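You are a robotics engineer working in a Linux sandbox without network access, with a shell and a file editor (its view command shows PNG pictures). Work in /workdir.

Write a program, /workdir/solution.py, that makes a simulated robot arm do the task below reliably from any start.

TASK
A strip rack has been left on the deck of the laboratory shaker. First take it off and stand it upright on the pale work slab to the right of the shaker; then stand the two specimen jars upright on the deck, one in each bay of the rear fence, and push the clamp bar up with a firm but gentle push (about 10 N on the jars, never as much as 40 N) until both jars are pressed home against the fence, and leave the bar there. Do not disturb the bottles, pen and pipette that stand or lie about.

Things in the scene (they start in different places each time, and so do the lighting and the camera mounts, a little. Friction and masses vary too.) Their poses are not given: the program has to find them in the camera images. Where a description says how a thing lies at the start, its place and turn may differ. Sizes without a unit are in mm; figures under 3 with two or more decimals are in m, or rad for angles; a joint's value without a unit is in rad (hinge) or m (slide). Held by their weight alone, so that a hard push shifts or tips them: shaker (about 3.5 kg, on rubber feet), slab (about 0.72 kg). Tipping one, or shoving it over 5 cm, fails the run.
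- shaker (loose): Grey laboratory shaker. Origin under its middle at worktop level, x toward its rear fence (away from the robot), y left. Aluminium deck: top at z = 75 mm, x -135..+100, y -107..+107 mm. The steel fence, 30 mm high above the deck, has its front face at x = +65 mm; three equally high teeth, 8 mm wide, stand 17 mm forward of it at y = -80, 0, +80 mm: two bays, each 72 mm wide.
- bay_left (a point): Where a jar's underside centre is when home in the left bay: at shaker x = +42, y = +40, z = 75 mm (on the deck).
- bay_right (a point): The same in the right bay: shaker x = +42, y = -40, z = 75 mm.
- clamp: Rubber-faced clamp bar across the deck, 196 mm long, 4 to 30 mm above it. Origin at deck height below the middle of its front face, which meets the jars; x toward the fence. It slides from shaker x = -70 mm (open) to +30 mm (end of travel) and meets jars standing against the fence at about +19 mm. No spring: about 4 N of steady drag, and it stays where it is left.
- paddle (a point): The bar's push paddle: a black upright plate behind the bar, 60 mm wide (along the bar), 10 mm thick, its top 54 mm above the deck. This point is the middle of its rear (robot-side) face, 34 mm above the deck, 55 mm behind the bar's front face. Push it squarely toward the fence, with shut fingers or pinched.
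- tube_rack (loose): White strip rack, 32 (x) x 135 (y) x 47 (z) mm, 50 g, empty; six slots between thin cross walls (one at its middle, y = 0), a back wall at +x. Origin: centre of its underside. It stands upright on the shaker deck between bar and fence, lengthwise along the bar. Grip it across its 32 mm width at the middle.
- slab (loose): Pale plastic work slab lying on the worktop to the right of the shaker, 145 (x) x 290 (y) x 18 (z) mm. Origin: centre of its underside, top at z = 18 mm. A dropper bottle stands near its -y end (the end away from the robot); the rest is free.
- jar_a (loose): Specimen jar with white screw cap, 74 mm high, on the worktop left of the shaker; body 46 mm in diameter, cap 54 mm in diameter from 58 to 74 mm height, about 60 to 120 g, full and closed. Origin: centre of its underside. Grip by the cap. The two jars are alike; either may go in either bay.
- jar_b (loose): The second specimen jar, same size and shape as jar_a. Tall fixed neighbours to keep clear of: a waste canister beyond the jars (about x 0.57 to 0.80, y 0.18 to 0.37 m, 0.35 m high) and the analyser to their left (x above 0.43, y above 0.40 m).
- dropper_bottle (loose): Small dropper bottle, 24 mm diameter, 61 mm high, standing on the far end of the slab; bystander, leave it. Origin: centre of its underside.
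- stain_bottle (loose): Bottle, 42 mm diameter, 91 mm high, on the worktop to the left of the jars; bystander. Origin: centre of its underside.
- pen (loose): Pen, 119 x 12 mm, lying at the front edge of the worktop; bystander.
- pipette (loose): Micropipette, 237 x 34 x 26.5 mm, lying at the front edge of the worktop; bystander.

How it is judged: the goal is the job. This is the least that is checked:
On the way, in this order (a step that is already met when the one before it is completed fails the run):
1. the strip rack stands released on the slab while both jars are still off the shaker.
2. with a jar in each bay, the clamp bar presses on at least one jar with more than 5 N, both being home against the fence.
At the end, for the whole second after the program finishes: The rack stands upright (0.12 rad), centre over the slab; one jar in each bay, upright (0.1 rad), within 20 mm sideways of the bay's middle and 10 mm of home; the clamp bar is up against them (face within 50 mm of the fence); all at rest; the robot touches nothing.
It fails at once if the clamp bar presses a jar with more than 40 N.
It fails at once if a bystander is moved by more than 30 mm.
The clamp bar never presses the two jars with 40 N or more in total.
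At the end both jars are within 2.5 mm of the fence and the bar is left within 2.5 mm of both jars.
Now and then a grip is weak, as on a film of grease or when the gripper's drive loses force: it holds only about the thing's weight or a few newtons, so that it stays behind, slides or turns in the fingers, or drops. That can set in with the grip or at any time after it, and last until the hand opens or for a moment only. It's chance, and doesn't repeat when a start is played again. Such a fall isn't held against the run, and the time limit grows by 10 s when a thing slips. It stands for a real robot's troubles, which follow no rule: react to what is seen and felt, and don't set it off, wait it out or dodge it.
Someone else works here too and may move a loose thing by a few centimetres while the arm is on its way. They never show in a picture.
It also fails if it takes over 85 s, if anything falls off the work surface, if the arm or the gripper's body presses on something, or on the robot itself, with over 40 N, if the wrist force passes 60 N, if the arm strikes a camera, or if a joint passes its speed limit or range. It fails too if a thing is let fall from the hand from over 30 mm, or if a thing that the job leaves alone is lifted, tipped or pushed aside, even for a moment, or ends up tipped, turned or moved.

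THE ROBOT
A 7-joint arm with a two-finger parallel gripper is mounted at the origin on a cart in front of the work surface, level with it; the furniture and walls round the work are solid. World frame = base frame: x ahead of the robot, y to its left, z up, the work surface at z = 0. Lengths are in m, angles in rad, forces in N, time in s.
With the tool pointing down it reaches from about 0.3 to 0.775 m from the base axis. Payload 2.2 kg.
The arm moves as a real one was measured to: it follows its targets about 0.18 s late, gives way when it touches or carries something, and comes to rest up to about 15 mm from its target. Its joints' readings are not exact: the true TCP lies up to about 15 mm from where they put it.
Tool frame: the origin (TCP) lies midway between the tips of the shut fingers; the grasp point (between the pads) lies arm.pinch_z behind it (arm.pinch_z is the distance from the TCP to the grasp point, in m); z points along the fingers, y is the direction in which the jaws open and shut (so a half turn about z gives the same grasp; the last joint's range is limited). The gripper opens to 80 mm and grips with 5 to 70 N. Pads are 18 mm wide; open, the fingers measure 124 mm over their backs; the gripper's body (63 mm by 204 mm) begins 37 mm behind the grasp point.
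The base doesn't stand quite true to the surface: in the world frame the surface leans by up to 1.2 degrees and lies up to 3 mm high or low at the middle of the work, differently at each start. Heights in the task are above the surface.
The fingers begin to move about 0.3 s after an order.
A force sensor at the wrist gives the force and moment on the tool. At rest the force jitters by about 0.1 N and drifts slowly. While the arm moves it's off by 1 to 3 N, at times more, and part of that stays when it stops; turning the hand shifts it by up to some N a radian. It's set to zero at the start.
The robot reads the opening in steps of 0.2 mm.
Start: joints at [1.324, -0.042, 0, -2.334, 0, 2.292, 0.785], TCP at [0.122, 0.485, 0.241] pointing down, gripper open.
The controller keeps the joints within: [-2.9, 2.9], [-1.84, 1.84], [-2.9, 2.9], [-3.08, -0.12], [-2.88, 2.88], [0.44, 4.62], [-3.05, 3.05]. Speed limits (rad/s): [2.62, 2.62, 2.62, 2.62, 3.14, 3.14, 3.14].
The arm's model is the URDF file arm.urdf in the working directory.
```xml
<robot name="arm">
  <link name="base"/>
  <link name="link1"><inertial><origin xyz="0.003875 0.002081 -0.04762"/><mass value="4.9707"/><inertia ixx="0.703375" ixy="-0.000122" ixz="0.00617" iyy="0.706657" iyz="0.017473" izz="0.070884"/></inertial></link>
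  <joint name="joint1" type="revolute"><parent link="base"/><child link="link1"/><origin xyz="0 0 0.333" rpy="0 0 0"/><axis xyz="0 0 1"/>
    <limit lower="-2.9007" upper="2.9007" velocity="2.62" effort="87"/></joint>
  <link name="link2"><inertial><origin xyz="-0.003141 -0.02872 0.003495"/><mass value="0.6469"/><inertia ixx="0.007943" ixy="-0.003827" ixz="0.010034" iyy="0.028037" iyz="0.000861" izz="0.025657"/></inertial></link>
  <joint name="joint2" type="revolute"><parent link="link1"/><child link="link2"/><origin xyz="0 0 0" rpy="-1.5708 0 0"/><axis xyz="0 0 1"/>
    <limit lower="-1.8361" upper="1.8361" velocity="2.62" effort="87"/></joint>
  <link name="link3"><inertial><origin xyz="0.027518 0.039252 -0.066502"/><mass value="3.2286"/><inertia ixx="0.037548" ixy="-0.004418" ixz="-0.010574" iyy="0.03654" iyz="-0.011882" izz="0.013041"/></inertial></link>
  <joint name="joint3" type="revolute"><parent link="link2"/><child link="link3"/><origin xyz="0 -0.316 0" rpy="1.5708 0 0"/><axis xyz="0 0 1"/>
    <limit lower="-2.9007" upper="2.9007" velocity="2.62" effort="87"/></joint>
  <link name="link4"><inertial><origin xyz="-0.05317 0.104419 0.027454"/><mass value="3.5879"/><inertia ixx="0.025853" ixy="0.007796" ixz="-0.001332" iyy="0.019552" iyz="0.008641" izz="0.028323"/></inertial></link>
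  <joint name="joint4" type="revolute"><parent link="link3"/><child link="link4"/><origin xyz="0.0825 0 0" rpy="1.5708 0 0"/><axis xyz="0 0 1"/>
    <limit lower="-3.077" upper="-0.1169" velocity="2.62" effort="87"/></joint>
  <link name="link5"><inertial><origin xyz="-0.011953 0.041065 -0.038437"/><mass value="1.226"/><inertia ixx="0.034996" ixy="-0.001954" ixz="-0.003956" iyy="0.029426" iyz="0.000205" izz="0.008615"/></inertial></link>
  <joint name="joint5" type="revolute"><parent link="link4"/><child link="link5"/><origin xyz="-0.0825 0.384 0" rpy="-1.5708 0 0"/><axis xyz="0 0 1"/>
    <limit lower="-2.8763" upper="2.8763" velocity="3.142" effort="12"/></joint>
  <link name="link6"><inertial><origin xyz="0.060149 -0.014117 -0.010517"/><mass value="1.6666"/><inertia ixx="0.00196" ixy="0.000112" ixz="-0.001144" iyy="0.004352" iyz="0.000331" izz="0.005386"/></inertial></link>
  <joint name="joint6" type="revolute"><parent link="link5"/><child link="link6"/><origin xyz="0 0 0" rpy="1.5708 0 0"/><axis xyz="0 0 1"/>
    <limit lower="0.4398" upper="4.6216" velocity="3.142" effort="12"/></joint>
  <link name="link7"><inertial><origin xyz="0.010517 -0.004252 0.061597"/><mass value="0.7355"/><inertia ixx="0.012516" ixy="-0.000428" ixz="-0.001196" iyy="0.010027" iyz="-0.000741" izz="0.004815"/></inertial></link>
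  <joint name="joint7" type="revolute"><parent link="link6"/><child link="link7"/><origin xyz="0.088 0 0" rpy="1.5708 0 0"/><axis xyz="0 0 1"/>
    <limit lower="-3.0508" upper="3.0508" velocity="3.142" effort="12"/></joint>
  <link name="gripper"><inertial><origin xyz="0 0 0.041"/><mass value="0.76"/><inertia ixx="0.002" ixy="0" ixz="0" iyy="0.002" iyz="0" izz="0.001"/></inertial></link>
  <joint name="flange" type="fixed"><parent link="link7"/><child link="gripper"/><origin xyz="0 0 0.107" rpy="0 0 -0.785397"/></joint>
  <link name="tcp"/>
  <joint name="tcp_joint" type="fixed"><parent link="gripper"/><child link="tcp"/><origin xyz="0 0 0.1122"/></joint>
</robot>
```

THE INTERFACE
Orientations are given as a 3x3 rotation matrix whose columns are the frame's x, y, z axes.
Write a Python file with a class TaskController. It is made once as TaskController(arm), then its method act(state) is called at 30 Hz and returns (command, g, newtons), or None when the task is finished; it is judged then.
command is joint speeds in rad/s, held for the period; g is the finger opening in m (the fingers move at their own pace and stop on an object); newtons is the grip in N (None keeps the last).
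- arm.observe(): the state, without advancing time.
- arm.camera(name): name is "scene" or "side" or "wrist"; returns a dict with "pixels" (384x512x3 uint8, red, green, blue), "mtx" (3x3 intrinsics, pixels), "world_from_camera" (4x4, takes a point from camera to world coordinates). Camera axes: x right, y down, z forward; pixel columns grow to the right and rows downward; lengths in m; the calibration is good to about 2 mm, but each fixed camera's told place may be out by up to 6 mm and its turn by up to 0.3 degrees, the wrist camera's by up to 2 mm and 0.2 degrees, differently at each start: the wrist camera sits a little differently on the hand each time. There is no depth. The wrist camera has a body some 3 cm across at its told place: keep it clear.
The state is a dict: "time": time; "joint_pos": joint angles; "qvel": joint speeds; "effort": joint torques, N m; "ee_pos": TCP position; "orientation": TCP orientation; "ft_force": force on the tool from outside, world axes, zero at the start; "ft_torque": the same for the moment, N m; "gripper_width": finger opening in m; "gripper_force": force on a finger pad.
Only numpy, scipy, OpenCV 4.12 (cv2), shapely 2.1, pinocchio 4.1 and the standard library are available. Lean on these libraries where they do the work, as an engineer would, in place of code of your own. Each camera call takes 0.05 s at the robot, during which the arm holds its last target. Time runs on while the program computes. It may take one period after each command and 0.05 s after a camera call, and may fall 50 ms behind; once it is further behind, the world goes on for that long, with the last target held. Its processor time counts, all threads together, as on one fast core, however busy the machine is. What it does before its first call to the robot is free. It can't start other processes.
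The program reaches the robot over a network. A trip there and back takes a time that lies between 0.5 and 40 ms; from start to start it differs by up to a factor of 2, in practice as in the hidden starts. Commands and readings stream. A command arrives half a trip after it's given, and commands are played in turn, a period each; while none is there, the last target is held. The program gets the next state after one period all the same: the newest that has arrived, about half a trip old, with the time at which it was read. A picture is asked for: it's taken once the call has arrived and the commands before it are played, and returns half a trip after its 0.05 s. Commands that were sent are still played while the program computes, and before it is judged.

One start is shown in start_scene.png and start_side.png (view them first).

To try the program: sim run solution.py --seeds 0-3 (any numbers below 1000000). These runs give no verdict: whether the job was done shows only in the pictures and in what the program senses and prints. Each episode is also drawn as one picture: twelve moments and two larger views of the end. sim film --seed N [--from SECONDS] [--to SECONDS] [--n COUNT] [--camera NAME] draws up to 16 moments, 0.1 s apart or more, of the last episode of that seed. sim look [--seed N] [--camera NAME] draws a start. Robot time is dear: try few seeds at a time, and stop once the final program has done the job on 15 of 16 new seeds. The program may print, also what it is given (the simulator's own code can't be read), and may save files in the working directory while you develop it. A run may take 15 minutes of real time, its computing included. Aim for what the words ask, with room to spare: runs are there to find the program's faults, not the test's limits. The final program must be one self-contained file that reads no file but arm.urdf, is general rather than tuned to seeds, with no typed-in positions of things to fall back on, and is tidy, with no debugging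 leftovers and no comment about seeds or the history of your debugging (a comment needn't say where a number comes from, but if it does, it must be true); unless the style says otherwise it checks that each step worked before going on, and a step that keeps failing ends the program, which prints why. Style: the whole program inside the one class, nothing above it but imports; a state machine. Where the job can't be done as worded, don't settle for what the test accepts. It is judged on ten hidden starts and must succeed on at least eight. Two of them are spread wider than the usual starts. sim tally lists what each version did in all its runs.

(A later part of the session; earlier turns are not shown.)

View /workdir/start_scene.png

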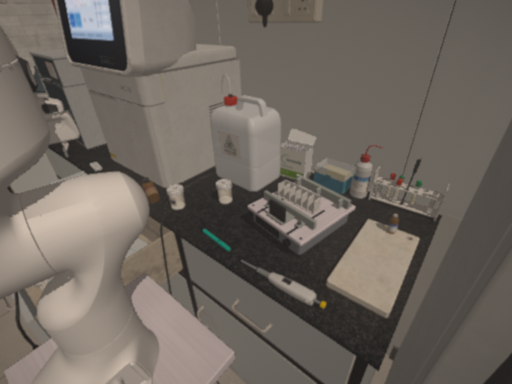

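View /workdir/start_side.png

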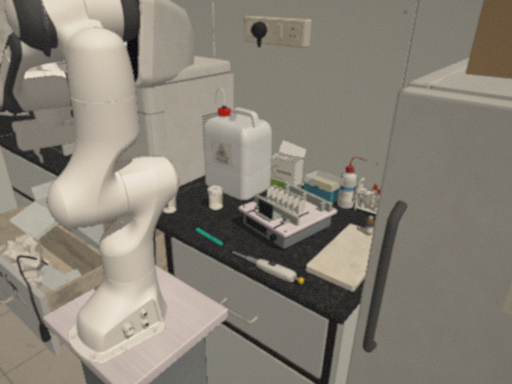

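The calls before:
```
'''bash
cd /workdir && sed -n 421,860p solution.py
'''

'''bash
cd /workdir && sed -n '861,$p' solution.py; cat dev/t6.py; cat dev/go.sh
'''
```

```text
                    if other_score > score + 0.1:
                        score, pose = other_score, other
        self.poses[self.item], self.grip.offset = pose, hand.actInv(pose)
        after = self.grip.offset
        return after.translation[2] - before.translation[2], np.linalg.norm((after.rotation - before.rotation)[:, 2])

    def _locate_neighbours(self):
        """Update the bottles, and the other jar if it is plain to see."""
        self._locate_bottles()
        for jar in set(self.JARS) - {self.item}:
            score, pose = self._search(jar, [self.poses[jar]], 0.05, 0)
            if score > self.SURE:
                self.poses[jar] = pose

    def _locate_bottles(self):
        """Note where the brown bottles stand, keeping those that are out of view."""
        colour = cv2.cvtColor(cv2.blur(self.view.pixels, (5, 5)), cv2.COLOR_RGB2HSV)
        brown = cv2.morphologyEx(cv2.inRange(colour, (5, 115, 40), (20, 255, 200)), cv2.MORPH_OPEN, np.ones((4, 4)))
        _, _, stats, centres = cv2.connectedComponentsWithStats(brown)
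        seen = []
        for area, centre in zip(stats[1:, cv2.CC_STAT_AREA], centres[1:]):
            place = self._back_project(centre, 0.055)
            size = np.sqrt(area) * np.linalg.norm(place - self.view.eye) / self.view.focal
            if 0.009 < size < 0.07 and place[0] > 0.3:
                seen.append(place * (1, 1, 0))
        self.bottles = seen + [old for old in self.bottles if all(np.linalg.norm(old - new) > 0.06 for new in seen)]

    def _bar_x(self):
        return self.poses["shaker"].actInv(self.poses["clamp"].translation)[0]

    def _upright(self, name):
        return self.poses[name].rotation[2, 2] > np.cos(0.12)

    def _rack_on_slab(self):
        x, y, z = self.poses["slab"].actInv(self.poses["rack"].translation)
        return self._upright("rack") and abs(x) < 0.045 and abs(y) < 0.125 and abs(z - self.SLAB_TOP) < 0.02

    def _bay_of(self, jar):
        """The y of the bay in which a jar stands, or None."""
        x, y, z = self.poses["shaker"].actInv(self.poses[jar].translation)
        if self._upright(jar) and abs(x - self.BAY_X) < 0.025 and abs(z - self.DECK_TOP) < 0.02:
            return next((bay for bay in self.BAY_YS if abs(y - bay) < 0.012), None)
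        return None

    def _bays_filled(self):
        return set(map(self._bay_of, self.JARS)) == set(self.BAY_YS)

    def _grasp_pose(self):
        """A grip across the rack's middle or a jar's cap.

        The hand tilts to reach a jar in a corner. On a fallen thing it tilts about half as far as the
        thing does, so that it can stand it up by tilting the other way.
        """
        thing = self.poses[self.item]
        axis, upright = thing.rotation[:, 2], self._upright(self.item)
        if self.item == "rack":
            yaws = self._heading(thing) + np.pi * np.arange(-1.5, 3)
        elif upright:
            yaws = self.ANY_YAW
        else:
            yaws = np.arctan2(axis[1], axis[0]) + np.pi * np.arange(-1, 3)
        heights = (0.031, 0.041) if self.item == "rack" else (0.066,)
        hands, dislike = [], []
        for yaw in yaws:
            half_way = 0.0 if upright else np.arctan2(-axis[:2] @ (np.cos(yaw), np.sin(yaw)), axis[2]) / 2
            for height, extra in product(heights, np.linspace(-0.8, 0.8, 9)):
                turn = np.r_[self._at(thing, (0, 0, height)), yaw, half_way + extra]
                hands.append(np.r_[self._at(self._tool(turn), (0, 0, self.arm.pinch_z)), turn[3:]])
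                tilt_when_stood_up = abs(extra - half_way)
                dislike.append(10 * abs(extra) + 12 * (height != heights[0]) + 1000 * max(tilt_when_stood_up - 0.96, 0))
        return self._roomiest(hands, np.array(dislike))

    def _place_pose(self):
        offset = self.grip.offset
        if self.item == "rack":
            slab = self.poses["slab"]
            spot, yaws = self._at(slab, (0, 0.03, self.SLAB_TOP)), self._heading(slab) + np.pi * np.arange(-1, 2)
        else:
            shaker = self.poses["shaker"]
            spot = self._at(shaker, (self.BAY_X - self.FENCE_GAP, self.bay, self.DECK_TOP))
            yaws = self.ANY_YAW
        tilt = np.arctan2(offset.rotation[0, 2], -offset.rotation[2, 2])
        tilt *= abs(tilt) > 0.09
        turns = [np.r_[0, 0, 0, yaw, tilt] for yaw in yaws]
        return self._roomiest([np.r_[spot - (self._tool(turn) * offset).translation, turn[3:]] for turn in turns])

    def _push_pose(self, bar):
        """The hand pose in which the fingertips touch the paddle when the bar is at this shaker x.

        The camera looks toward the fence and the tips lead a little, both as far as the joints allow.
        """
        shaker = self.poses["shaker"]
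        tip = self._at(shaker, (bar + self.PADDLE_X - self.PAD_HALF_WIDTH, 0, self.DECK_TOP + 0.030))
        x, y, _ = self._at(shaker, (-0.15, 0, 0))
        yaw = np.pi + min(self._heading(shaker), np.arctan2(y, x) + 0.3)
        return np.r_[tip, yaw, np.interp(np.hypot(x, y), (0.35, 0.42), (0.0, -0.15))]

    # ------------------------------------------------------------------ clearance

    @staticmethod
    def _distance(points, part):
        """Signed distance to a part from points in its thing's frame."""
        beyond = abs(points - part.centre) - part.half
        if part.round:
            beyond = np.stack([np.linalg.norm(points[..., :2], axis=-1) - part.half[0], beyond[..., 2]], -1)
        return np.linalg.norm(np.maximum(beyond, 0), axis=-1) + np.minimum(beyond.max(-1), 0)

    def _balls(self, hands):
        """Centres and radii of balls that cover fingers, body, camera, load and wrist at these hand poses."""
        gap = (self.grip.width + 0.02 if self.grip else self.opening) / 2
        balls = [(0, side * (gap + 0.009), z, radius) for side in (-1, 1) for z, radius in ((-0.011, 0.012), (-0.032, 0.016))]
        balls += [(0, y, -0.069, 0.027) for y in np.linspace(-0.079, 0.079, 7)]
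        balls += [(0, side * 0.075, -0.11, 0.028) for side in (-1, 1)]
        balls += [(0, 0, -0.145, 0.046), (0, 0.055, -0.14, 0.035), (0, 0, -0.2, 0.048), (0, 0, -0.26, 0.05)]
        if self.camera_mount is not None:
            balls.append((*self.camera_mount, 0.028))
        if self.grip and self.item == "rack":
            balls += [(*self._at(self.grip.offset, (0, y, 0.018)), 0.018) for y in np.linspace(-0.055, 0.055, 5)]
        elif self.grip:
            balls.append((*self._at(self.grip.offset, (0, 0, 0.024)), 0.024))
        balls, hands = np.array(balls), np.array(hands)
        turns = Rotation.from_euler("ZYX", np.c_[hands[:, 3], -hands[:, 4], np.full(len(hands), np.pi)]).as_matrix()
        along = turns[:, :, 2]
        left = np.cross(hands[:, :3] * (1, 1, 0), along)
        left /= np.linalg.norm(left, axis=1, keepdims=True)
        wrist = 0.088 * np.cross(left, along) - 0.219 * along
        centres = np.hstack([balls[:, :3] @ turns.swapaxes(1, 2), np.stack([wrist, wrist + 0.07 * left], 1)])
        return hands[:, None, :3] + centres, np.r_[balls[:, 3], 0.065, 0.06]

    def _low_obstacles(self, without):
        things = [(pose, part) for name, pose in self.poses.items() if name != without for part in self.shapes[name]]
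        things += [(self._frame(place), self._cylinder(28, (0, 92))) for place in self.bottles]
        dropper_end = self._box((-55, 55), (-135, -95), (18, 79))
        things += [(pose, dropper_end) for name, pose in self.poses.items() if name == "slab"]
        worktop = self._box((0, 1000), (-1000, 1000), (-100, -8))
        return things + [(pin.SE3.Identity(), worktop)]

    def _room(self, hands, obstacles):
        """For each hand pose, how far each ball is from the obstacles, the furniture and earlier knocks."""
        centres, radii = self._balls(hands)
        obstacles = obstacles + [(pin.SE3.Identity(), part) for part in self.furniture]
        obstacles += [(self._frame(place), self._cylinder(12, (-12, 12))) for place in self.bumps]
        return np.min([self._distance(self._at(pose.inverse(), centres), part) for pose, part in obstacles], 0) - radii

    @staticmethod
    def _crowding(room):
        return np.sum(np.maximum(1 - room / 0.025, 0) ** 2 + 4 * np.maximum(1 - room / 0.008, 0) ** 2, axis=1)

    def _roomiest(self, hands, dislike=0.0):
        """The reachable hand pose with the most room for the least turning."""
        hands = np.array(hands)
        x, y, _, yaw, tilt = hands.T
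        sideways = np.sin(tilt) * np.sin(yaw - np.arctan2(y, x))
        awkward = dislike + 1.5 * abs(yaw - self.hand[3]) + abs(yaw - self.OVERVIEW[3]) + 12 * abs(sideways)
        room = self._room(hands, self._low_obstacles(self.item))
        cost = 3 * self._crowding(room) + awkward
        for hand in hands[[i for i in cost.argsort()[:40] if room[i].min() > -0.012]]:
            if self._posture(hand) is not None and self._posture(self._hovering(hand)) is not None:
                return hand
        raise RuntimeError(f"the hand has no room to work on {self.item}")

    # ------------------------------------------------------------------ motion

    @staticmethod
    def _raised(hand, height):
        return hand + (0, 0, height, 0, 0)

    def _hovering(self, hand):
        """A grip pose raised until the whole item is in view."""
        return self._raised(hand, 0.085 if self.item == "rack" else 0.06)

    @staticmethod
    def _tool(hand):
        return pin.SE3(pin.rpy.rpyToMatrix(np.pi, -hand[4], hand[3]), np.array(hand[:3]))

    def _measured_hand(self):
        return pin.SE3(np.array(self.state["orientation"]), np.array(self.state["ee_pos"]))

    def _ramp(self, seconds):
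        return np.linspace(0, 1, int(seconds / self.PERIOD) + 2)[1:, None]

    def _progress(self, goal, length, speed):
        """Minimum-jerk progress from 0 to 1, one value per period."""
        swing = np.arctan2(goal[1], goal[0]) - np.arctan2(self.hand[1], self.hand[0])
        turn = max(abs(goal[3] - self.hand[3] - swing), 1.6 * abs(swing), 2.2 * abs(goal[4] - self.hand[4]))
        seconds = max(1.875 * length / speed, 0.25 + 2 * np.sqrt(length), 1.875 * turn / 2.4, np.sqrt(turn))
        time = self._ramp(seconds)
        return time ** 3 * (10 - 15 * time + 6 * time ** 2)

    def _move(self, goal, speed=0.2, until=None, soft=None):
        """Go straight to a hand pose. Returns True if `until` ended the move early."""
        progress = self._progress(goal, np.linalg.norm((goal - self.hand)[:3]), speed)
        return (yield from self._line(goal, progress, until, soft))

    def _creep(self, direction, distance, until):
        """Advance slowly, giving way to what is met. Returns True if `until` ended the move."""
        goal = self.hand + np.r_[distance * direction, 0, 0]
        return (yield from self._line(goal, self._ramp(distance / 0.015), until, direction))

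    def _travel(self, goal):
        """Go to a hand pose on a curve that bends round the furniture and arches over the things on the way."""
        start, final = self.hand, self._posture(goal)
        self._require(final is not None, "the way leads out of reach")

        def curve(progress, bend):
            return start + progress * (goal - start) + 4 * progress * (1 - progress) * bend

        samples = np.sin(np.linspace(0, np.pi / 2, 22))[1:-1, None] ** 2
        bends = [np.array([-x, -y, 0, 0, 0]) for x in (0, 0.025, 0.05, 0.08, 0.12) for y in (0, 0.03, 0.07, 0.13)]
        bend = min(bends, key=lambda bend: self._crowding(self._room(curve(samples, bend), [])).sum() + 8 * np.linalg.norm(bend))
        length = np.linalg.norm(np.diff(curve(samples, bend)[:, :3], axis=0), axis=1).sum()
        progress = self._progress(goal, length, 0.4 if self.grip else 0.6)

        centres, radii = self._balls(curve(progress, bend))
        lift = np.zeros(len(progress))
        for pose, part in self._low_obstacles(self.item if self.grip else None):
            middle = self._at(pose, part.centre)[2]
            top = middle + abs(pose.rotation[2]) @ part.half
            level = self._at(pose.inverse(), centres * (1, 1, 0) + middle * self.UP)
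            above = self._distance(level, part) < radii + 0.016
            lift = np.maximum(lift, np.max(above * (top + 0.016 + radii - centres[..., 2]), axis=1))

        window = 21
        progress = np.vstack([np.zeros((window, 1)), progress, np.ones((window, 1))])
        path = curve(progress, bend)
        path[:, 2] += self._envelope(np.pad(lift, window), window)
        moving = abs(np.diff(path, axis=0, prepend=[start])).max(1) > 1e-4
        moving[-1] = True
        yield from self._follow(path[moving], self._joint_path(path[moving], progress[moving], final))

    def _line(self, goal, progress, until=None, soft=None):
        final = self._solve_joints(goal, self.joints)
        self._require(final is not None, "the way leads out of reach")
        path = self.hand + progress * (goal - self.hand)
        return (yield from self._follow(path, self._joint_path(path, progress, final), until, soft))

    def _follow(self, path, joints, until=None, soft=None):
        """Play a path, one pose per period, or more slowly wherever a joint would have to hurry."""
        path, joints = np.vstack([self.hand, path]), np.vstack([self.joints, joints])
        periods = np.max(abs(np.diff(joints, axis=0)) / self.TOP_SPEED, axis=1) / self.PERIOD
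        times = np.r_[0, np.cumsum(1 + self._envelope(np.maximum(periods - 1, 0), 9))]
        ticks = np.minimum(np.arange(1, times[-1] + 0.99), times[-1])
        for row in make_interp_spline(times, np.c_[path, joints], k=1)(ticks):
            self.hand, self.joints = row[:5], row[5:]
            yield self._servo(soft)
            if until and until():
                return True
        return False

    @staticmethod
    def _envelope(values, window):
        """A smooth curve that lies nowhere below the values."""
        kernel = np.hanning(window + 2)[1:-1]
        return convolve1d(maximum_filter1d(values, window), kernel / kernel.sum())

    def _watch(self, free):
        """Fail the step if the load is lost, or if a hand that should be free meets something.

        A weak grip fails it too while the load is over level ground. Further on, carrying on is safer than stopping.
        """
        if self.grip and self.state["gripper_width"] < self.grip.width - 0.006:
            self.grip = None
            raise RuntimeError(f"{self.item} slipped out of the fingers")
        if self.grip and self._grip_is_weak() and not self.grip.returning:
            at_origin = np.linalg.norm((self.hand - self.grip.origin)[:2]) < 0.012
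            to_shaker = self._distance(self.poses["shaker"].actInv(self.hand[:3] * (1, 1, 0)), self.shapes["shaker"][1])
            over_worktop = self.item in self.JARS and to_shaker > 0.075
            self._require(not (at_origin or over_worktop), f"the grip on {self.item} went weak")
        force = np.array(self.state["ft_force"])
        held_back = self.state["ee_pos"] - self.trail[-self.LAG_PERIODS][:3]
        hindered = free and (np.linalg.norm(force) > self.KNOCK or np.linalg.norm(held_back) > 0.025)
        self.hindered = self.hindered + 1 if hindered else 0
        if self.hindered == 3:
            away = force if np.linalg.norm(force) > self.KNOCK else held_back
            away /= np.linalg.norm(away)
            centres, radii = self._balls([np.r_[self.state["ee_pos"], self.hand[3:]]])
            outermost = np.argmin(centres[0] @ away - radii)
            self.bumps.append(centres[0, outermost] - (radii[outermost] + 0.01) * away)
            raise RuntimeError("the hand ran into something")

    def _force_watch(self, direction, newtons):
        """A test of whether the wrist force along a direction has since grown by this much."""
        rest, recent = np.array(self.state["ft_force"]), deque([0.0], maxlen=2)

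        def exceeded():
            recent.append((self.state["ft_force"] - rest) @ direction)
            return min(recent) > newtons

        return exceeded

    def _settle(self, tolerance):
        """Wait, for a short while at most, until the hand has come to rest at its pose."""
        for waited in range(24):
            yield self._servo()
            near = np.linalg.norm(self.state["ee_pos"] - self.hand[:3]) < tolerance
            if waited >= self.LAG_PERIODS and near and np.max(np.abs(self.state["qvel"])) < 0.04:
                return

    def _jacobian(self, joints, frame):
        return pin.computeFrameJacobian(self.model, self.data, joints, frame, pin.LOCAL_WORLD_ALIGNED)

    def _solve_joints(self, hand, joints):
        """Joint angles near the given ones for a hand pose, or None. The third and fifth joints move least."""
        goal, freedom = self._tool(hand), np.array([1, 1, 0.1, 1, 0.1, 1, 1])
        for _ in range(20):
            jacobian = self._jacobian(joints, self.tcp)
            now = pin.updateFramePlacement(self.model, self.data, self.tcp)
            error = np.r_[goal.translation - now.translation, pin.log3(goal.rotation @ now.rotation.T)]
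            if error @ error < 1e-11:
                return joints
            step = freedom * (np.linalg.solve(jacobian * freedom @ jacobian.T + 1e-6 * np.eye(6), error) @ jacobian)
            joints = joints + step / max(1, abs(step).max() / 0.3)
        return None

    def _posture(self, hand):
        """The arm's usual posture for a hand pose, or None if that leaves a joint too little range."""
        bearing = np.arctan2(hand[1], hand[0])
        joints = np.array([bearing, 0.3, 0, -2.1, 0, 2.4, np.pi / 4 + bearing - hand[3]])
        for tilt in np.linspace(0, hand[4], int(abs(hand[4]) / 0.05) + 2):
            joints = self._solve_joints(np.r_[hand[:4], tilt], joints * (1, 1, 0.7, 1, 0.7, 1, 1))
            if joints is None:
                return None
        in_range = np.all(joints > self.lowest + 0.13) and np.all(joints < self.highest - 0.13)
        elbow_in = np.all(abs(joints[[0, 2, 4]]) < (1.15, 0.9, 1.8))
        return joints if in_range and elbow_in else None

    def _joint_path(self, path, progress, final):
        """Blend the joints toward their final angles while keeping the fingertips on the path."""
        level_moves = np.array([[1, 0, 0, 0, 0, 0, 1], [0, 1, 0, 0, 0, 1, 0], [0, 0, 0, 1, 0, -1, 0]]).T
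        rows, correction = self.joints + progress * (final - self.joints), np.zeros(7)
        for joints, hand in zip(rows, path):
            for _ in range(2):
                jacobian = self._jacobian(joints + correction, self.tcp)[:3]
                error = hand[:3] - pin.updateFramePlacement(self.model, self.data, self.tcp).translation
                correction += level_moves @ np.linalg.solve(jacobian @ level_moves, error)
            joints += correction
        self._require(np.all((rows > self.lowest - 0.03) & (rows < self.highest + 0.03)), "the way leads out of reach")
        return rows

    def _servo(self, soft=None, push=0.0):
        """Joint speeds for one period that keep the springy arm on the hand pose.

        The target leads by the stretch that inertia, damping, friction and steady load take up.
        Along the direction `soft` the error is left alone, so that the arm gives way, and `push` N are added.
        """
        self._watch(free=soft is None)
        self.trail.append(self.hand)
        joints = self.joints
        speed = (joints - self.plan[-1]) / self.PERIOD
        acceleration = np.clip((joints - 2 * self.plan[-1] + self.plan[-2]) / self.PERIOD ** 2, -5, 5)
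        error = self.plan[0] - self.state["joint_pos"]
        self.plan.append(joints)
        torque = np.zeros(7)
        if soft is not None:
            jacobian = self._jacobian(joints, self.tcp)
            torque += push * soft @ jacobian[:3]
            error -= np.linalg.pinv(jacobian)[:, :3] @ soft * (soft @ jacobian[:3] @ error)

        jacobian = self._jacobian(joints, self.flange)
        spring = np.diag(self.JOINT_SPRING) + jacobian.T * self.FLANGE_SPRING @ jacobian
        damper = np.diag(self.JOINT_DAMPER) + jacobian.T * self.FLANGE_DAMPER @ jacobian
        inertia = pin.crba(self.model, self.data, joints) + np.diag(self.ROTOR_INERTIA)
        if soft is None:
            self.load += 2 * self.PERIOD * spring @ error / (1 + np.max(speed ** 2))
            self.load = np.clip(self.load, -6 * self.FRICTION, 6 * self.FRICTION)
        urge = 1000 * speed + 300 * (error - np.clip(error, -0.0005, 0.0005))
        self.sliding = np.clip(self.sliding + urge * self.PERIOD, -1, 1)
        torque += inertia @ acceleration + damper @ speed + self.FRICTION * self.sliding + self.load
        target = np.clip(joints + 0.8 * error + np.linalg.solve(spring, torque), self.lowest, self.highest)
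        limit = 0.85 * self.model.velocityLimit
        speeds = np.clip((target - self.sent) / self.PERIOD, -limit, limit)
        self.sent += speeds * self.PERIOD
        return speeds

    # ------------------------------------------------------------------ shapes

    @staticmethod
    def _box(x, y, z, albedo=np.nan, tracked=True):
        """A box from its (low, high) extents in mm."""
        span = np.array([x, y, z]) / 1000
        return SimpleNamespace(round=False, centre=span.mean(1), half=np.ptp(span, axis=1) / 2,
                               albedo=albedo, tracked=tracked)

    @classmethod
    def _cylinder(cls, radius, z, albedo=np.nan):
        """A cylinder about the z axis, sizes in mm."""
        part = cls._box((-radius, radius), (-radius, radius), z, albedo)
        part.round = True
        return part

    @classmethod
    def _make_shapes(cls):
        """Each thing as boxes and cylinders in its own frame, with a rough brightness (NaN: unknown)."""
        box, cylinder = cls._box, cls._cylinder
        jar = [cylinder(23, (0, 60), 1.8), cylinder(26.7, (60, 74), 0.9)]
        return {
            "shaker": [box((-135.4, 98.7), (-107, 107), (72, 75), 0.9),                            # deck
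                       box((-135.4, 98.7), (-107, 107), (0, 72), 0.3, tracked=False),              # housing
                       box((65, 76), (-101.5, 101.5), (75, 105), 0.7),                             # fence
                       *(box((48, 65), (y - 3.6, y + 3.6), (75, 105), 0.7) for y in (-80, 0, 80)),  # teeth
                       *(box((-135.4, 14.4), (y - 3.4, y + 3.4), (74, 75.2), 0.05)                 # guide slots
                         for y in (-60.4, 60.4))],
            "clamp": [box((-12.3, -2), (-98, 98), (4, 30), 0.7),                                   # bar
                      box((-2, 0), (-96, 96), (5, 29), 0.03, tracked=False),                       # rubber
                      box((-55, -46.5), (-29.2, 29.2), (5, 54), 0.03),                             # paddle
                      *(box((-36, -12), (y - 9, y + 9), (0, 10), tracked=False)                    # runners
                        for y in (-60, 60))],
            "rack": [box((12.5, 15), (-66.8, 66.8), (0, 47), 0.9),                                 # back wall
                     box((-15, 15), (-66.8, 66.8), (0, 2.5), 0.9),                                 # floor
                     *(box((-15, 15), (y - 1.3, y + 1.3), (0, 47), 0.9)                            # cross walls
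                       for y in np.linspace(-65.5, 65.5, 7))],
            "slab": [box((-73, 73), (-146, 146), (16, 18), 0.9),
                     box((-73, 73), (-146, 146), (0, 16), 0.5, tracked=False)],
            "jar_a": jar,
            "jar_b": jar,
        }

    # ------------------------------------------------------------------ vision

    @staticmethod
    def _frame(position, yaw=0.0, pitch=0.0, roll=0.0):
        return pin.SE3(pin.rpy.rpyToMatrix(roll, pitch, yaw), np.array(position, float))

    @staticmethod
    def _heading(pose):
        return np.arctan2(pose.rotation[1, 0], pose.rotation[0, 0])

    @staticmethod
    def _at(pose, points):
        return np.asarray(points, float) @ pose.rotation.T + pose.translation

    def _take_picture(self):
        """Take a wrist picture; the vision methods all work on the latest one."""
        shot = self.arm.camera("wrist")
        now = self.arm.observe()
        grey = cv2.cvtColor(shot["pixels"], cv2.COLOR_RGB2GRAY).astype(np.float32)
        grey = cv2.GaussianBlur(grey, (0, 0), 0.6)
        camera = np.asarray(shot["world_from_camera"])
        gap = 500 * now["gripper_width"]
        fingers = [self._box((-12, 12), (side * (gap - 2), side * (gap + back)), z)
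```

```text
                   for side in (-1, 1) for back, z in ((19, (-20, 2)), (32, (-60, -15)))]
        self.view = SimpleNamespace(
            pixels=shot["pixels"], grey=grey, eye=camera[:3, 3], matrix=shot["mtx"] @ camera[:3, :3].T, focal=shot["mtx"][0, 0],
            hand=pin.SE3(np.array(now["orientation"]), np.array(now["ee_pos"])), fingers=fingers, responses={})
        self.camera_mount = self.view.hand.actInv(self.view.eye)

    def _project(self, points):
        rays = (points - self.view.eye) @ self.view.matrix.T
        return rays[..., :2] / np.maximum(rays[..., 2:], 1e-3)

    def _back_project(self, pixel, height):
        ray = np.linalg.solve(self.view.matrix, np.r_[pixel, 1.0])
        return self.view.eye + ray * (height - self.view.eye[2]) / ray[2]

    def _trace(self, pixels, scene):
        """Depth and expected brightness at these pixels for a list of (pose, parts)."""
        rays = np.linalg.solve(self.view.matrix, np.c_[pixels, np.ones(len(pixels))].T)
        depth, shade = np.full(len(pixels), np.inf), np.full(len(pixels), self.WORKTOP_SHADE)
        for pose, parts in scene:
            ray, eye, up = pose.rotation.T @ rays + 1e-12, pose.actInv(self.view.eye), pose.rotation[2]
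            inverse = 1 / ray
            for part in parts:
                start = eye - part.centre
                middle, reach = -start[:, None] * inverse, part.half[:, None] * abs(inverse)
                if part.round:
                    square = ray[0] ** 2 + ray[1] ** 2
                    middle[:2] = -(start[:2] @ ray[:2]) / square
                    root = middle[0] ** 2 - (start[:2] @ start[:2] - part.half[0] ** 2) / square
                    reach[:2] = np.sign(root) * np.sqrt(abs(root))
                near = middle - reach
                enter = near.max(0)
                hit = np.flatnonzero((enter < (middle + reach).min(0)) & (enter > 0) & (enter < depth))
                face = near[:, hit].argmax(0)
                light = -np.sign(ray[face, hit]) * up[face]
                if part.round:
                    radial = (start[:2, None] + enter[hit] * ray[:2, hit]) / part.half[0]
                    light = np.where(face == 2, light, up[:2] @ radial)
                depth[hit], shade[hit] = enter[hit], part.albedo * (0.5 + 0.5 * np.maximum(light, 0) ** 3)
        return depth, shade

    @staticmethod
    def _outline(part, eye, spacing):
        """Points along a part's edges and silhouette, each with its tangent."""
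        rows = []
        if part.round:
            radius, half = part.half[0], part.half[2]
            turn = np.arange(0, 2 * np.pi, 0.6 * spacing / radius)
            cos, sin, one = np.cos(turn), np.sin(turn), np.ones_like(turn)
            graze = np.arccos(min(1, radius / (np.hypot(*eye[:2]) + 1e-9)))
            for side in (-1, 1):
                rows.append(np.c_[radius * cos, radius * sin, side * half * one, -sin, cos, 0 * one])
                angle = np.arctan2(eye[1], eye[0]) + side * graze
                rows.append([[radius * np.cos(angle), radius * np.sin(angle), z, 0, 0, 1]
                             for z in np.arange(-0.8 * half, half, spacing)])
        else:
            for axis in np.flatnonzero(part.half > 0.003):
                count = int(2 * part.half[axis] / spacing) + 1
                along = (2 * np.arange(count) + 1) / count - 1
                corners = np.stack(np.meshgrid(along, (-1, 1), (-1, 1)), -1).reshape(-1, 3)
                rows.append(np.c_[np.roll(corners, axis, 1) * part.half, np.tile(np.eye(3)[axis], (4 * count, 1))])
        return np.vstack(rows) + np.r_[part.centre, 0, 0, 0]

    def _visible_edges(self, name, pose):
        """Points of a thing that should show as edges, the direction to their bright side, and their least contrast."""
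        eye = pose.actInv(self.view.eye)
        spacing = np.clip(0.016 * np.linalg.norm(eye), 0.004, 0.008)
        outline = np.vstack([self._outline(part, eye, spacing) for part in self.shapes[name] if part.tracked])
        world = self._at(pose, outline[:, :3])
        pixels = self._project(world)
        inside = np.all((pixels > 3) & (pixels < np.array(self.view.grey.shape[::-1]) - 4), 1)
        outline, world, pixels = outline[inside], world[inside], pixels[inside]
        tangent = self._project(world + 1e-4 * outline[:, 3:] @ pose.rotation.T) - pixels
        normal = tangent[:, ::-1] * (1, -1) / (np.linalg.norm(tangent, axis=1, keepdims=True) + 1e-12)
        scene = [(place, self.shapes[other]) for other, place in {**self.poses, name: pose}.items()]
        scene.append((self.view.hand, self.view.fingers))
        depth, shade = self._trace(np.vstack([pixels, pixels + normal, pixels - normal]), scene)
        depth, shade = depth.reshape(3, -1), shade.reshape(3, -1)
        contrast = np.log((shade[1] + 0.1) / (shade[2] + 0.1))
        keep = (abs(contrast) > 0.35) & (depth[0] > (world - self.view.eye) @ self.view.matrix[2] - 0.001)
        contrast = contrast[keep]
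        return outline[keep, :3], normal[keep] * np.sign(contrast[:, None]), np.where(abs(contrast) > 1.1, 0.14, 0.04)

    def _edge_offsets(self, pixels, normal, expected, reach):
        """Distance along each normal to the likeliest dark-to-bright step, and a weight for it."""
        steps = np.arange(-reach - 1, reach + 1.1, 0.5)
        probes = (pixels[:, None] + steps[:, None] * normal[:, None]).astype(np.float32)
        grey = cv2.remap(self.view.grey, probes, None, cv2.INTER_CUBIC, borderMode=cv2.BORDER_REPLICATE)
        slope = grey[:, 2:] - grey[:, :-2]
        before, here, after, steps = slope[:, :-2], slope[:, 1:-1], slope[:, 2:], steps[2:-2]
        rise = np.where((here >= before) & (here > after), np.maximum(here, 0), 0)
        best = np.arange(len(pixels)), (np.sqrt(rise) * np.exp(-(steps / reach) ** 2)).argmax(1)
        vertex = (before - after)[best] / np.minimum((before - 2 * here + after)[best], -1e-6)
        contrast = rise[best] / (grey[:, 2:-2][best] + self.DARK)
        return steps[best[1]] + 0.25 * np.clip(vertex, -1, 1), np.clip(1.5 * contrast / expected - 0.5, 0, 1)

    def _grain(self, world):
        """How many pixels count as one, so that things close by are not matched finer than they are modelled."""
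        distance = np.median(np.linalg.norm(world - self.view.eye, axis=1))
        return int(np.clip(round(0.001 * self.view.focal / distance), 1, 3))

    def _refine(self, name, pose, slack=SLACK_STANDING):
        """Fit a pose to the picture. Returns the share of expected edges that are there, and the pose."""
        axes = np.kron(np.eye(2), self.view.hand.rotation if slack is self.SLACK_HELD else np.eye(3))
        stiffness = axes / np.square(slack) @ axes.T
        moved = np.zeros(6)
        for index, reach in enumerate((7, 6, 5, 4, 3, 2, 2)):
            if index in (0, 3):
                points, normal, expected = self._visible_edges(name, pose)
                if len(points) < 15:
                    return 0.0, pose
                centre, grain = points.mean(0), self._grain(self._at(pose, points))
            world, pivot = self._at(pose, points), self._at(pose, centre)
            pixels = self._project(world)
            offset, weight = self._edge_offsets(pixels, grain * normal, expected, reach)
            gradient = ((self._project(world + 1e-5 * np.eye(3)[:, None]) - pixels) * normal).sum(2).T / 1e-5
            jacobian = np.c_[gradient, np.cross(world - pivot, gradient)] / grain
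            step = np.zeros(6)
            for scale in (reach, reach / 2, reach / 3):
                weighted = jacobian.T * (weight / (1 + ((offset - jacobian @ step) / scale) ** 2) ** 2)
                step = np.linalg.solve(weighted @ jacobian + stiffness, weighted @ offset - stiffness @ moved)
            turn = pin.exp3(step[3:])
            pose = pin.SE3(turn, pivot + step[:3] - turn @ pivot) * pose
            moved += step
        return weight @ np.exp(-((offset - jacobian @ step) / 1.5) ** 2) / (len(points) + 3), pose

    def _responses(self, grain):
        """For each of 16 directions, how strong an edge facing that way lies near each pixel."""
        if grain not in self.view.responses:
            grey = cv2.blur(self.view.grey, (grain, grain))[::grain, ::grain]
            level = np.log(grey + self.DARK) / 8
            slope, angle = cv2.cartToPolar(cv2.Sobel(level, -1, 1, 0), cv2.Sobel(level, -1, 0, 1))
            strength = (255 * slope ** 2 / (slope ** 2 + 0.04 ** 2)).astype(np.uint8)
            direction = (angle * (255.9 / (2 * np.pi))).astype(np.uint8)
            angles = 2 * np.pi * (np.arange(256) / 256 - np.arange(16)[:, None] / 16)
            tables = (255 * np.maximum(np.cos(angles), 0) ** 6).astype(np.uint8)
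            layers = [cv2.multiply(cv2.LUT(direction, table), strength, scale=1 / 255) for table in tables]
            layers = np.stack([cv2.blur(cv2.dilate(layer, np.ones((3, 3))), (3, 3)) for layer in layers])
            layers[:, [0, -1]] = layers[:, :, [0, -1]] = 40
            self.view.responses[grain] = layers
        return self.view.responses[grain]

    def _candidates(self, name, guess, shift, turn):
        """The best (score, pose) pairs on a grid of level shifts and turns about a guess."""
        points, normal, _ = self._visible_edges(name, guess)
        if len(points) < 15:
            return []
        some = np.linspace(0, len(points) - 1, min(len(points), 110)).astype(int)
        world, normal = self._at(guess, points[some]), normal[some]
        pivot, grain = world.mean(0), self._grain(world)
        responses, matrix = self._responses(grain), np.diag([1, 1, grain]) @ self.view.matrix
        rows, columns = responses.shape[1:]
        step = 4 * grain * np.linalg.norm(pivot - self.view.eye) / self.view.focal
        line = step * np.arange(-(shift // step), shift // step + 1)
        shifts = np.stack(np.meshgrid(line, line, 0), -1).reshape(-1, 3)
        moves = (matrix @ shifts.T).astype(np.float32)[:, None]
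        turn_step = step / np.linalg.norm((world - pivot)[:, :2], axis=1).max()
        turns = turn_step * np.arange(-(turn // turn_step), turn // turn_step + 1)
        spins = [self._frame(pivot, angle) * self._frame(-pivot) for angle in turns]
        scores = []
        for angle, spin in zip(turns, spins):
            u, v, w = (matrix @ (self._at(spin, world) - self.view.eye).T).astype(np.float32)[..., None] + moves
            layer = np.rint((np.arctan2(normal[:, 1], normal[:, 0]) - angle) * 8 / np.pi).astype(np.int32) % 16
            column = np.clip(u / w + 0.5, 0, columns - 1).astype(np.int32)
            row = np.clip(v / w + 0.5, 0, rows - 1).astype(np.int32)
            scores.append(responses.take((layer[:, None] * rows + row) * columns + column).mean(0, dtype=np.float32))
        best, which = np.max(scores, 0), np.argmax(scores, 0)
        peaks = np.flatnonzero(best == cv2.dilate(best.reshape(len(line), -1), np.ones((5, 5))).ravel())
        return [(best[i] / 255, self._frame(shifts[i]) * spins[which[i]] * guess)
                for i in peaks[np.argsort(-best[peaks])[:3]]]

    def _search(self, name, guesses, shift, turn, tries=3):
        """Search round the guesses and refine the likeliest places. Returns the best (score, pose)."""
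        taken = [self._at(pose, (0, 0, 0.035)) for other, pose in self.poses.items()
                 if other != name and {other, name} <= set(self.ITEMS)]
        coarse = [(score, pose) for guess in guesses for score, pose in self._candidates(name, guess, shift, turn)
                  if all(np.linalg.norm(self._at(pose, (0, 0, 0.035)) - place) > 0.035 for place in taken)]
        coarse.sort(key=itemgetter(0), reverse=True)
        fits = [self._refine(name, pose) for score, pose in coarse[:tries] if score > 0.8 * coarse[0][0]]
        return max(fits, key=itemgetter(0), default=(0.0, None))
from view import *
import glob
I=[]
for f in sorted(glob.glob('data/s[0-9]*.pkl')):
    L,S,M=pickle.load(open(f,'rb')); B=[]
    for i,r in enumerate(S):
        v=ctl(r,'before'); v._travel=lambda *a:iter(()); v._look=lambda:iter(()); v._roomiest=lambda *a:None; t=time.time()
        try:
            if r['where']=='_survey':
                list(v._survey())
                for n in v.ITEMS:
                    d=min(np.linalg.norm(v.poses[n].translation-r['after'][m][:3,3]) for m in r['after'] if m[:3]==n[:3])
                    if d>.027 or not v._upright(n): print(f,i,n,'differs',round(d,3),ps(v.poses[n]),'%.1f s'%(time.time()-t))
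            elif r['where']=='_view_deck':
                after=any(m[1].startswith('bar pr') and m[0]<r['o']['time'] for m in M)
                if after: v.poses['clamp']=v.poses['shaker']*v._frame((.019,0,.075))
                list(v._view_deck())
                if after: B.append('bar %.1f'%(1000*v._bar_x()))
                assert v._bays_filled()
            elif r['where'] in('_approach','_place'):
                n=r['item']; v._locate_again(n); d=np.linalg.norm(v.poses[n].translation-r['after'][n][:3,3])
                if d>.005: print(f,i,r['where'],n,'differs',round(d,3),ps(v.poses[n]))
                if r['where']=='_approach': v._locate_bottles()
        except RuntimeError as e: print(f,i,e)
        if v.bottles: B.append((i,[b[:2].round(2).tolist() for b in v.bottles]))
    print(f,B)
    im=cv2.resize(S[0]['c']['pixels'][30:150,392:,::-1],None,fx=2,fy=2); cv2.putText(im,f[5:-4],(5,20),0,.7,(0,255,255),2); I.append(im)
sheet(I,8)
#!/bin/bash
cd /workdir; cat solution.py dev/logger.py $2 > dev/run_logged.py
sim run dev/run_logged.py --seeds $1 | tee dev/last.txt | tee -a dev/all.txt
awk '/^seed [0-9]+:/{s=$2; sub(":","",s)} /LOG data/{f[s]=$2} END{for(s in f) system("mv " f[s] " data/s" s ".pkl")}' dev/last.txt
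```

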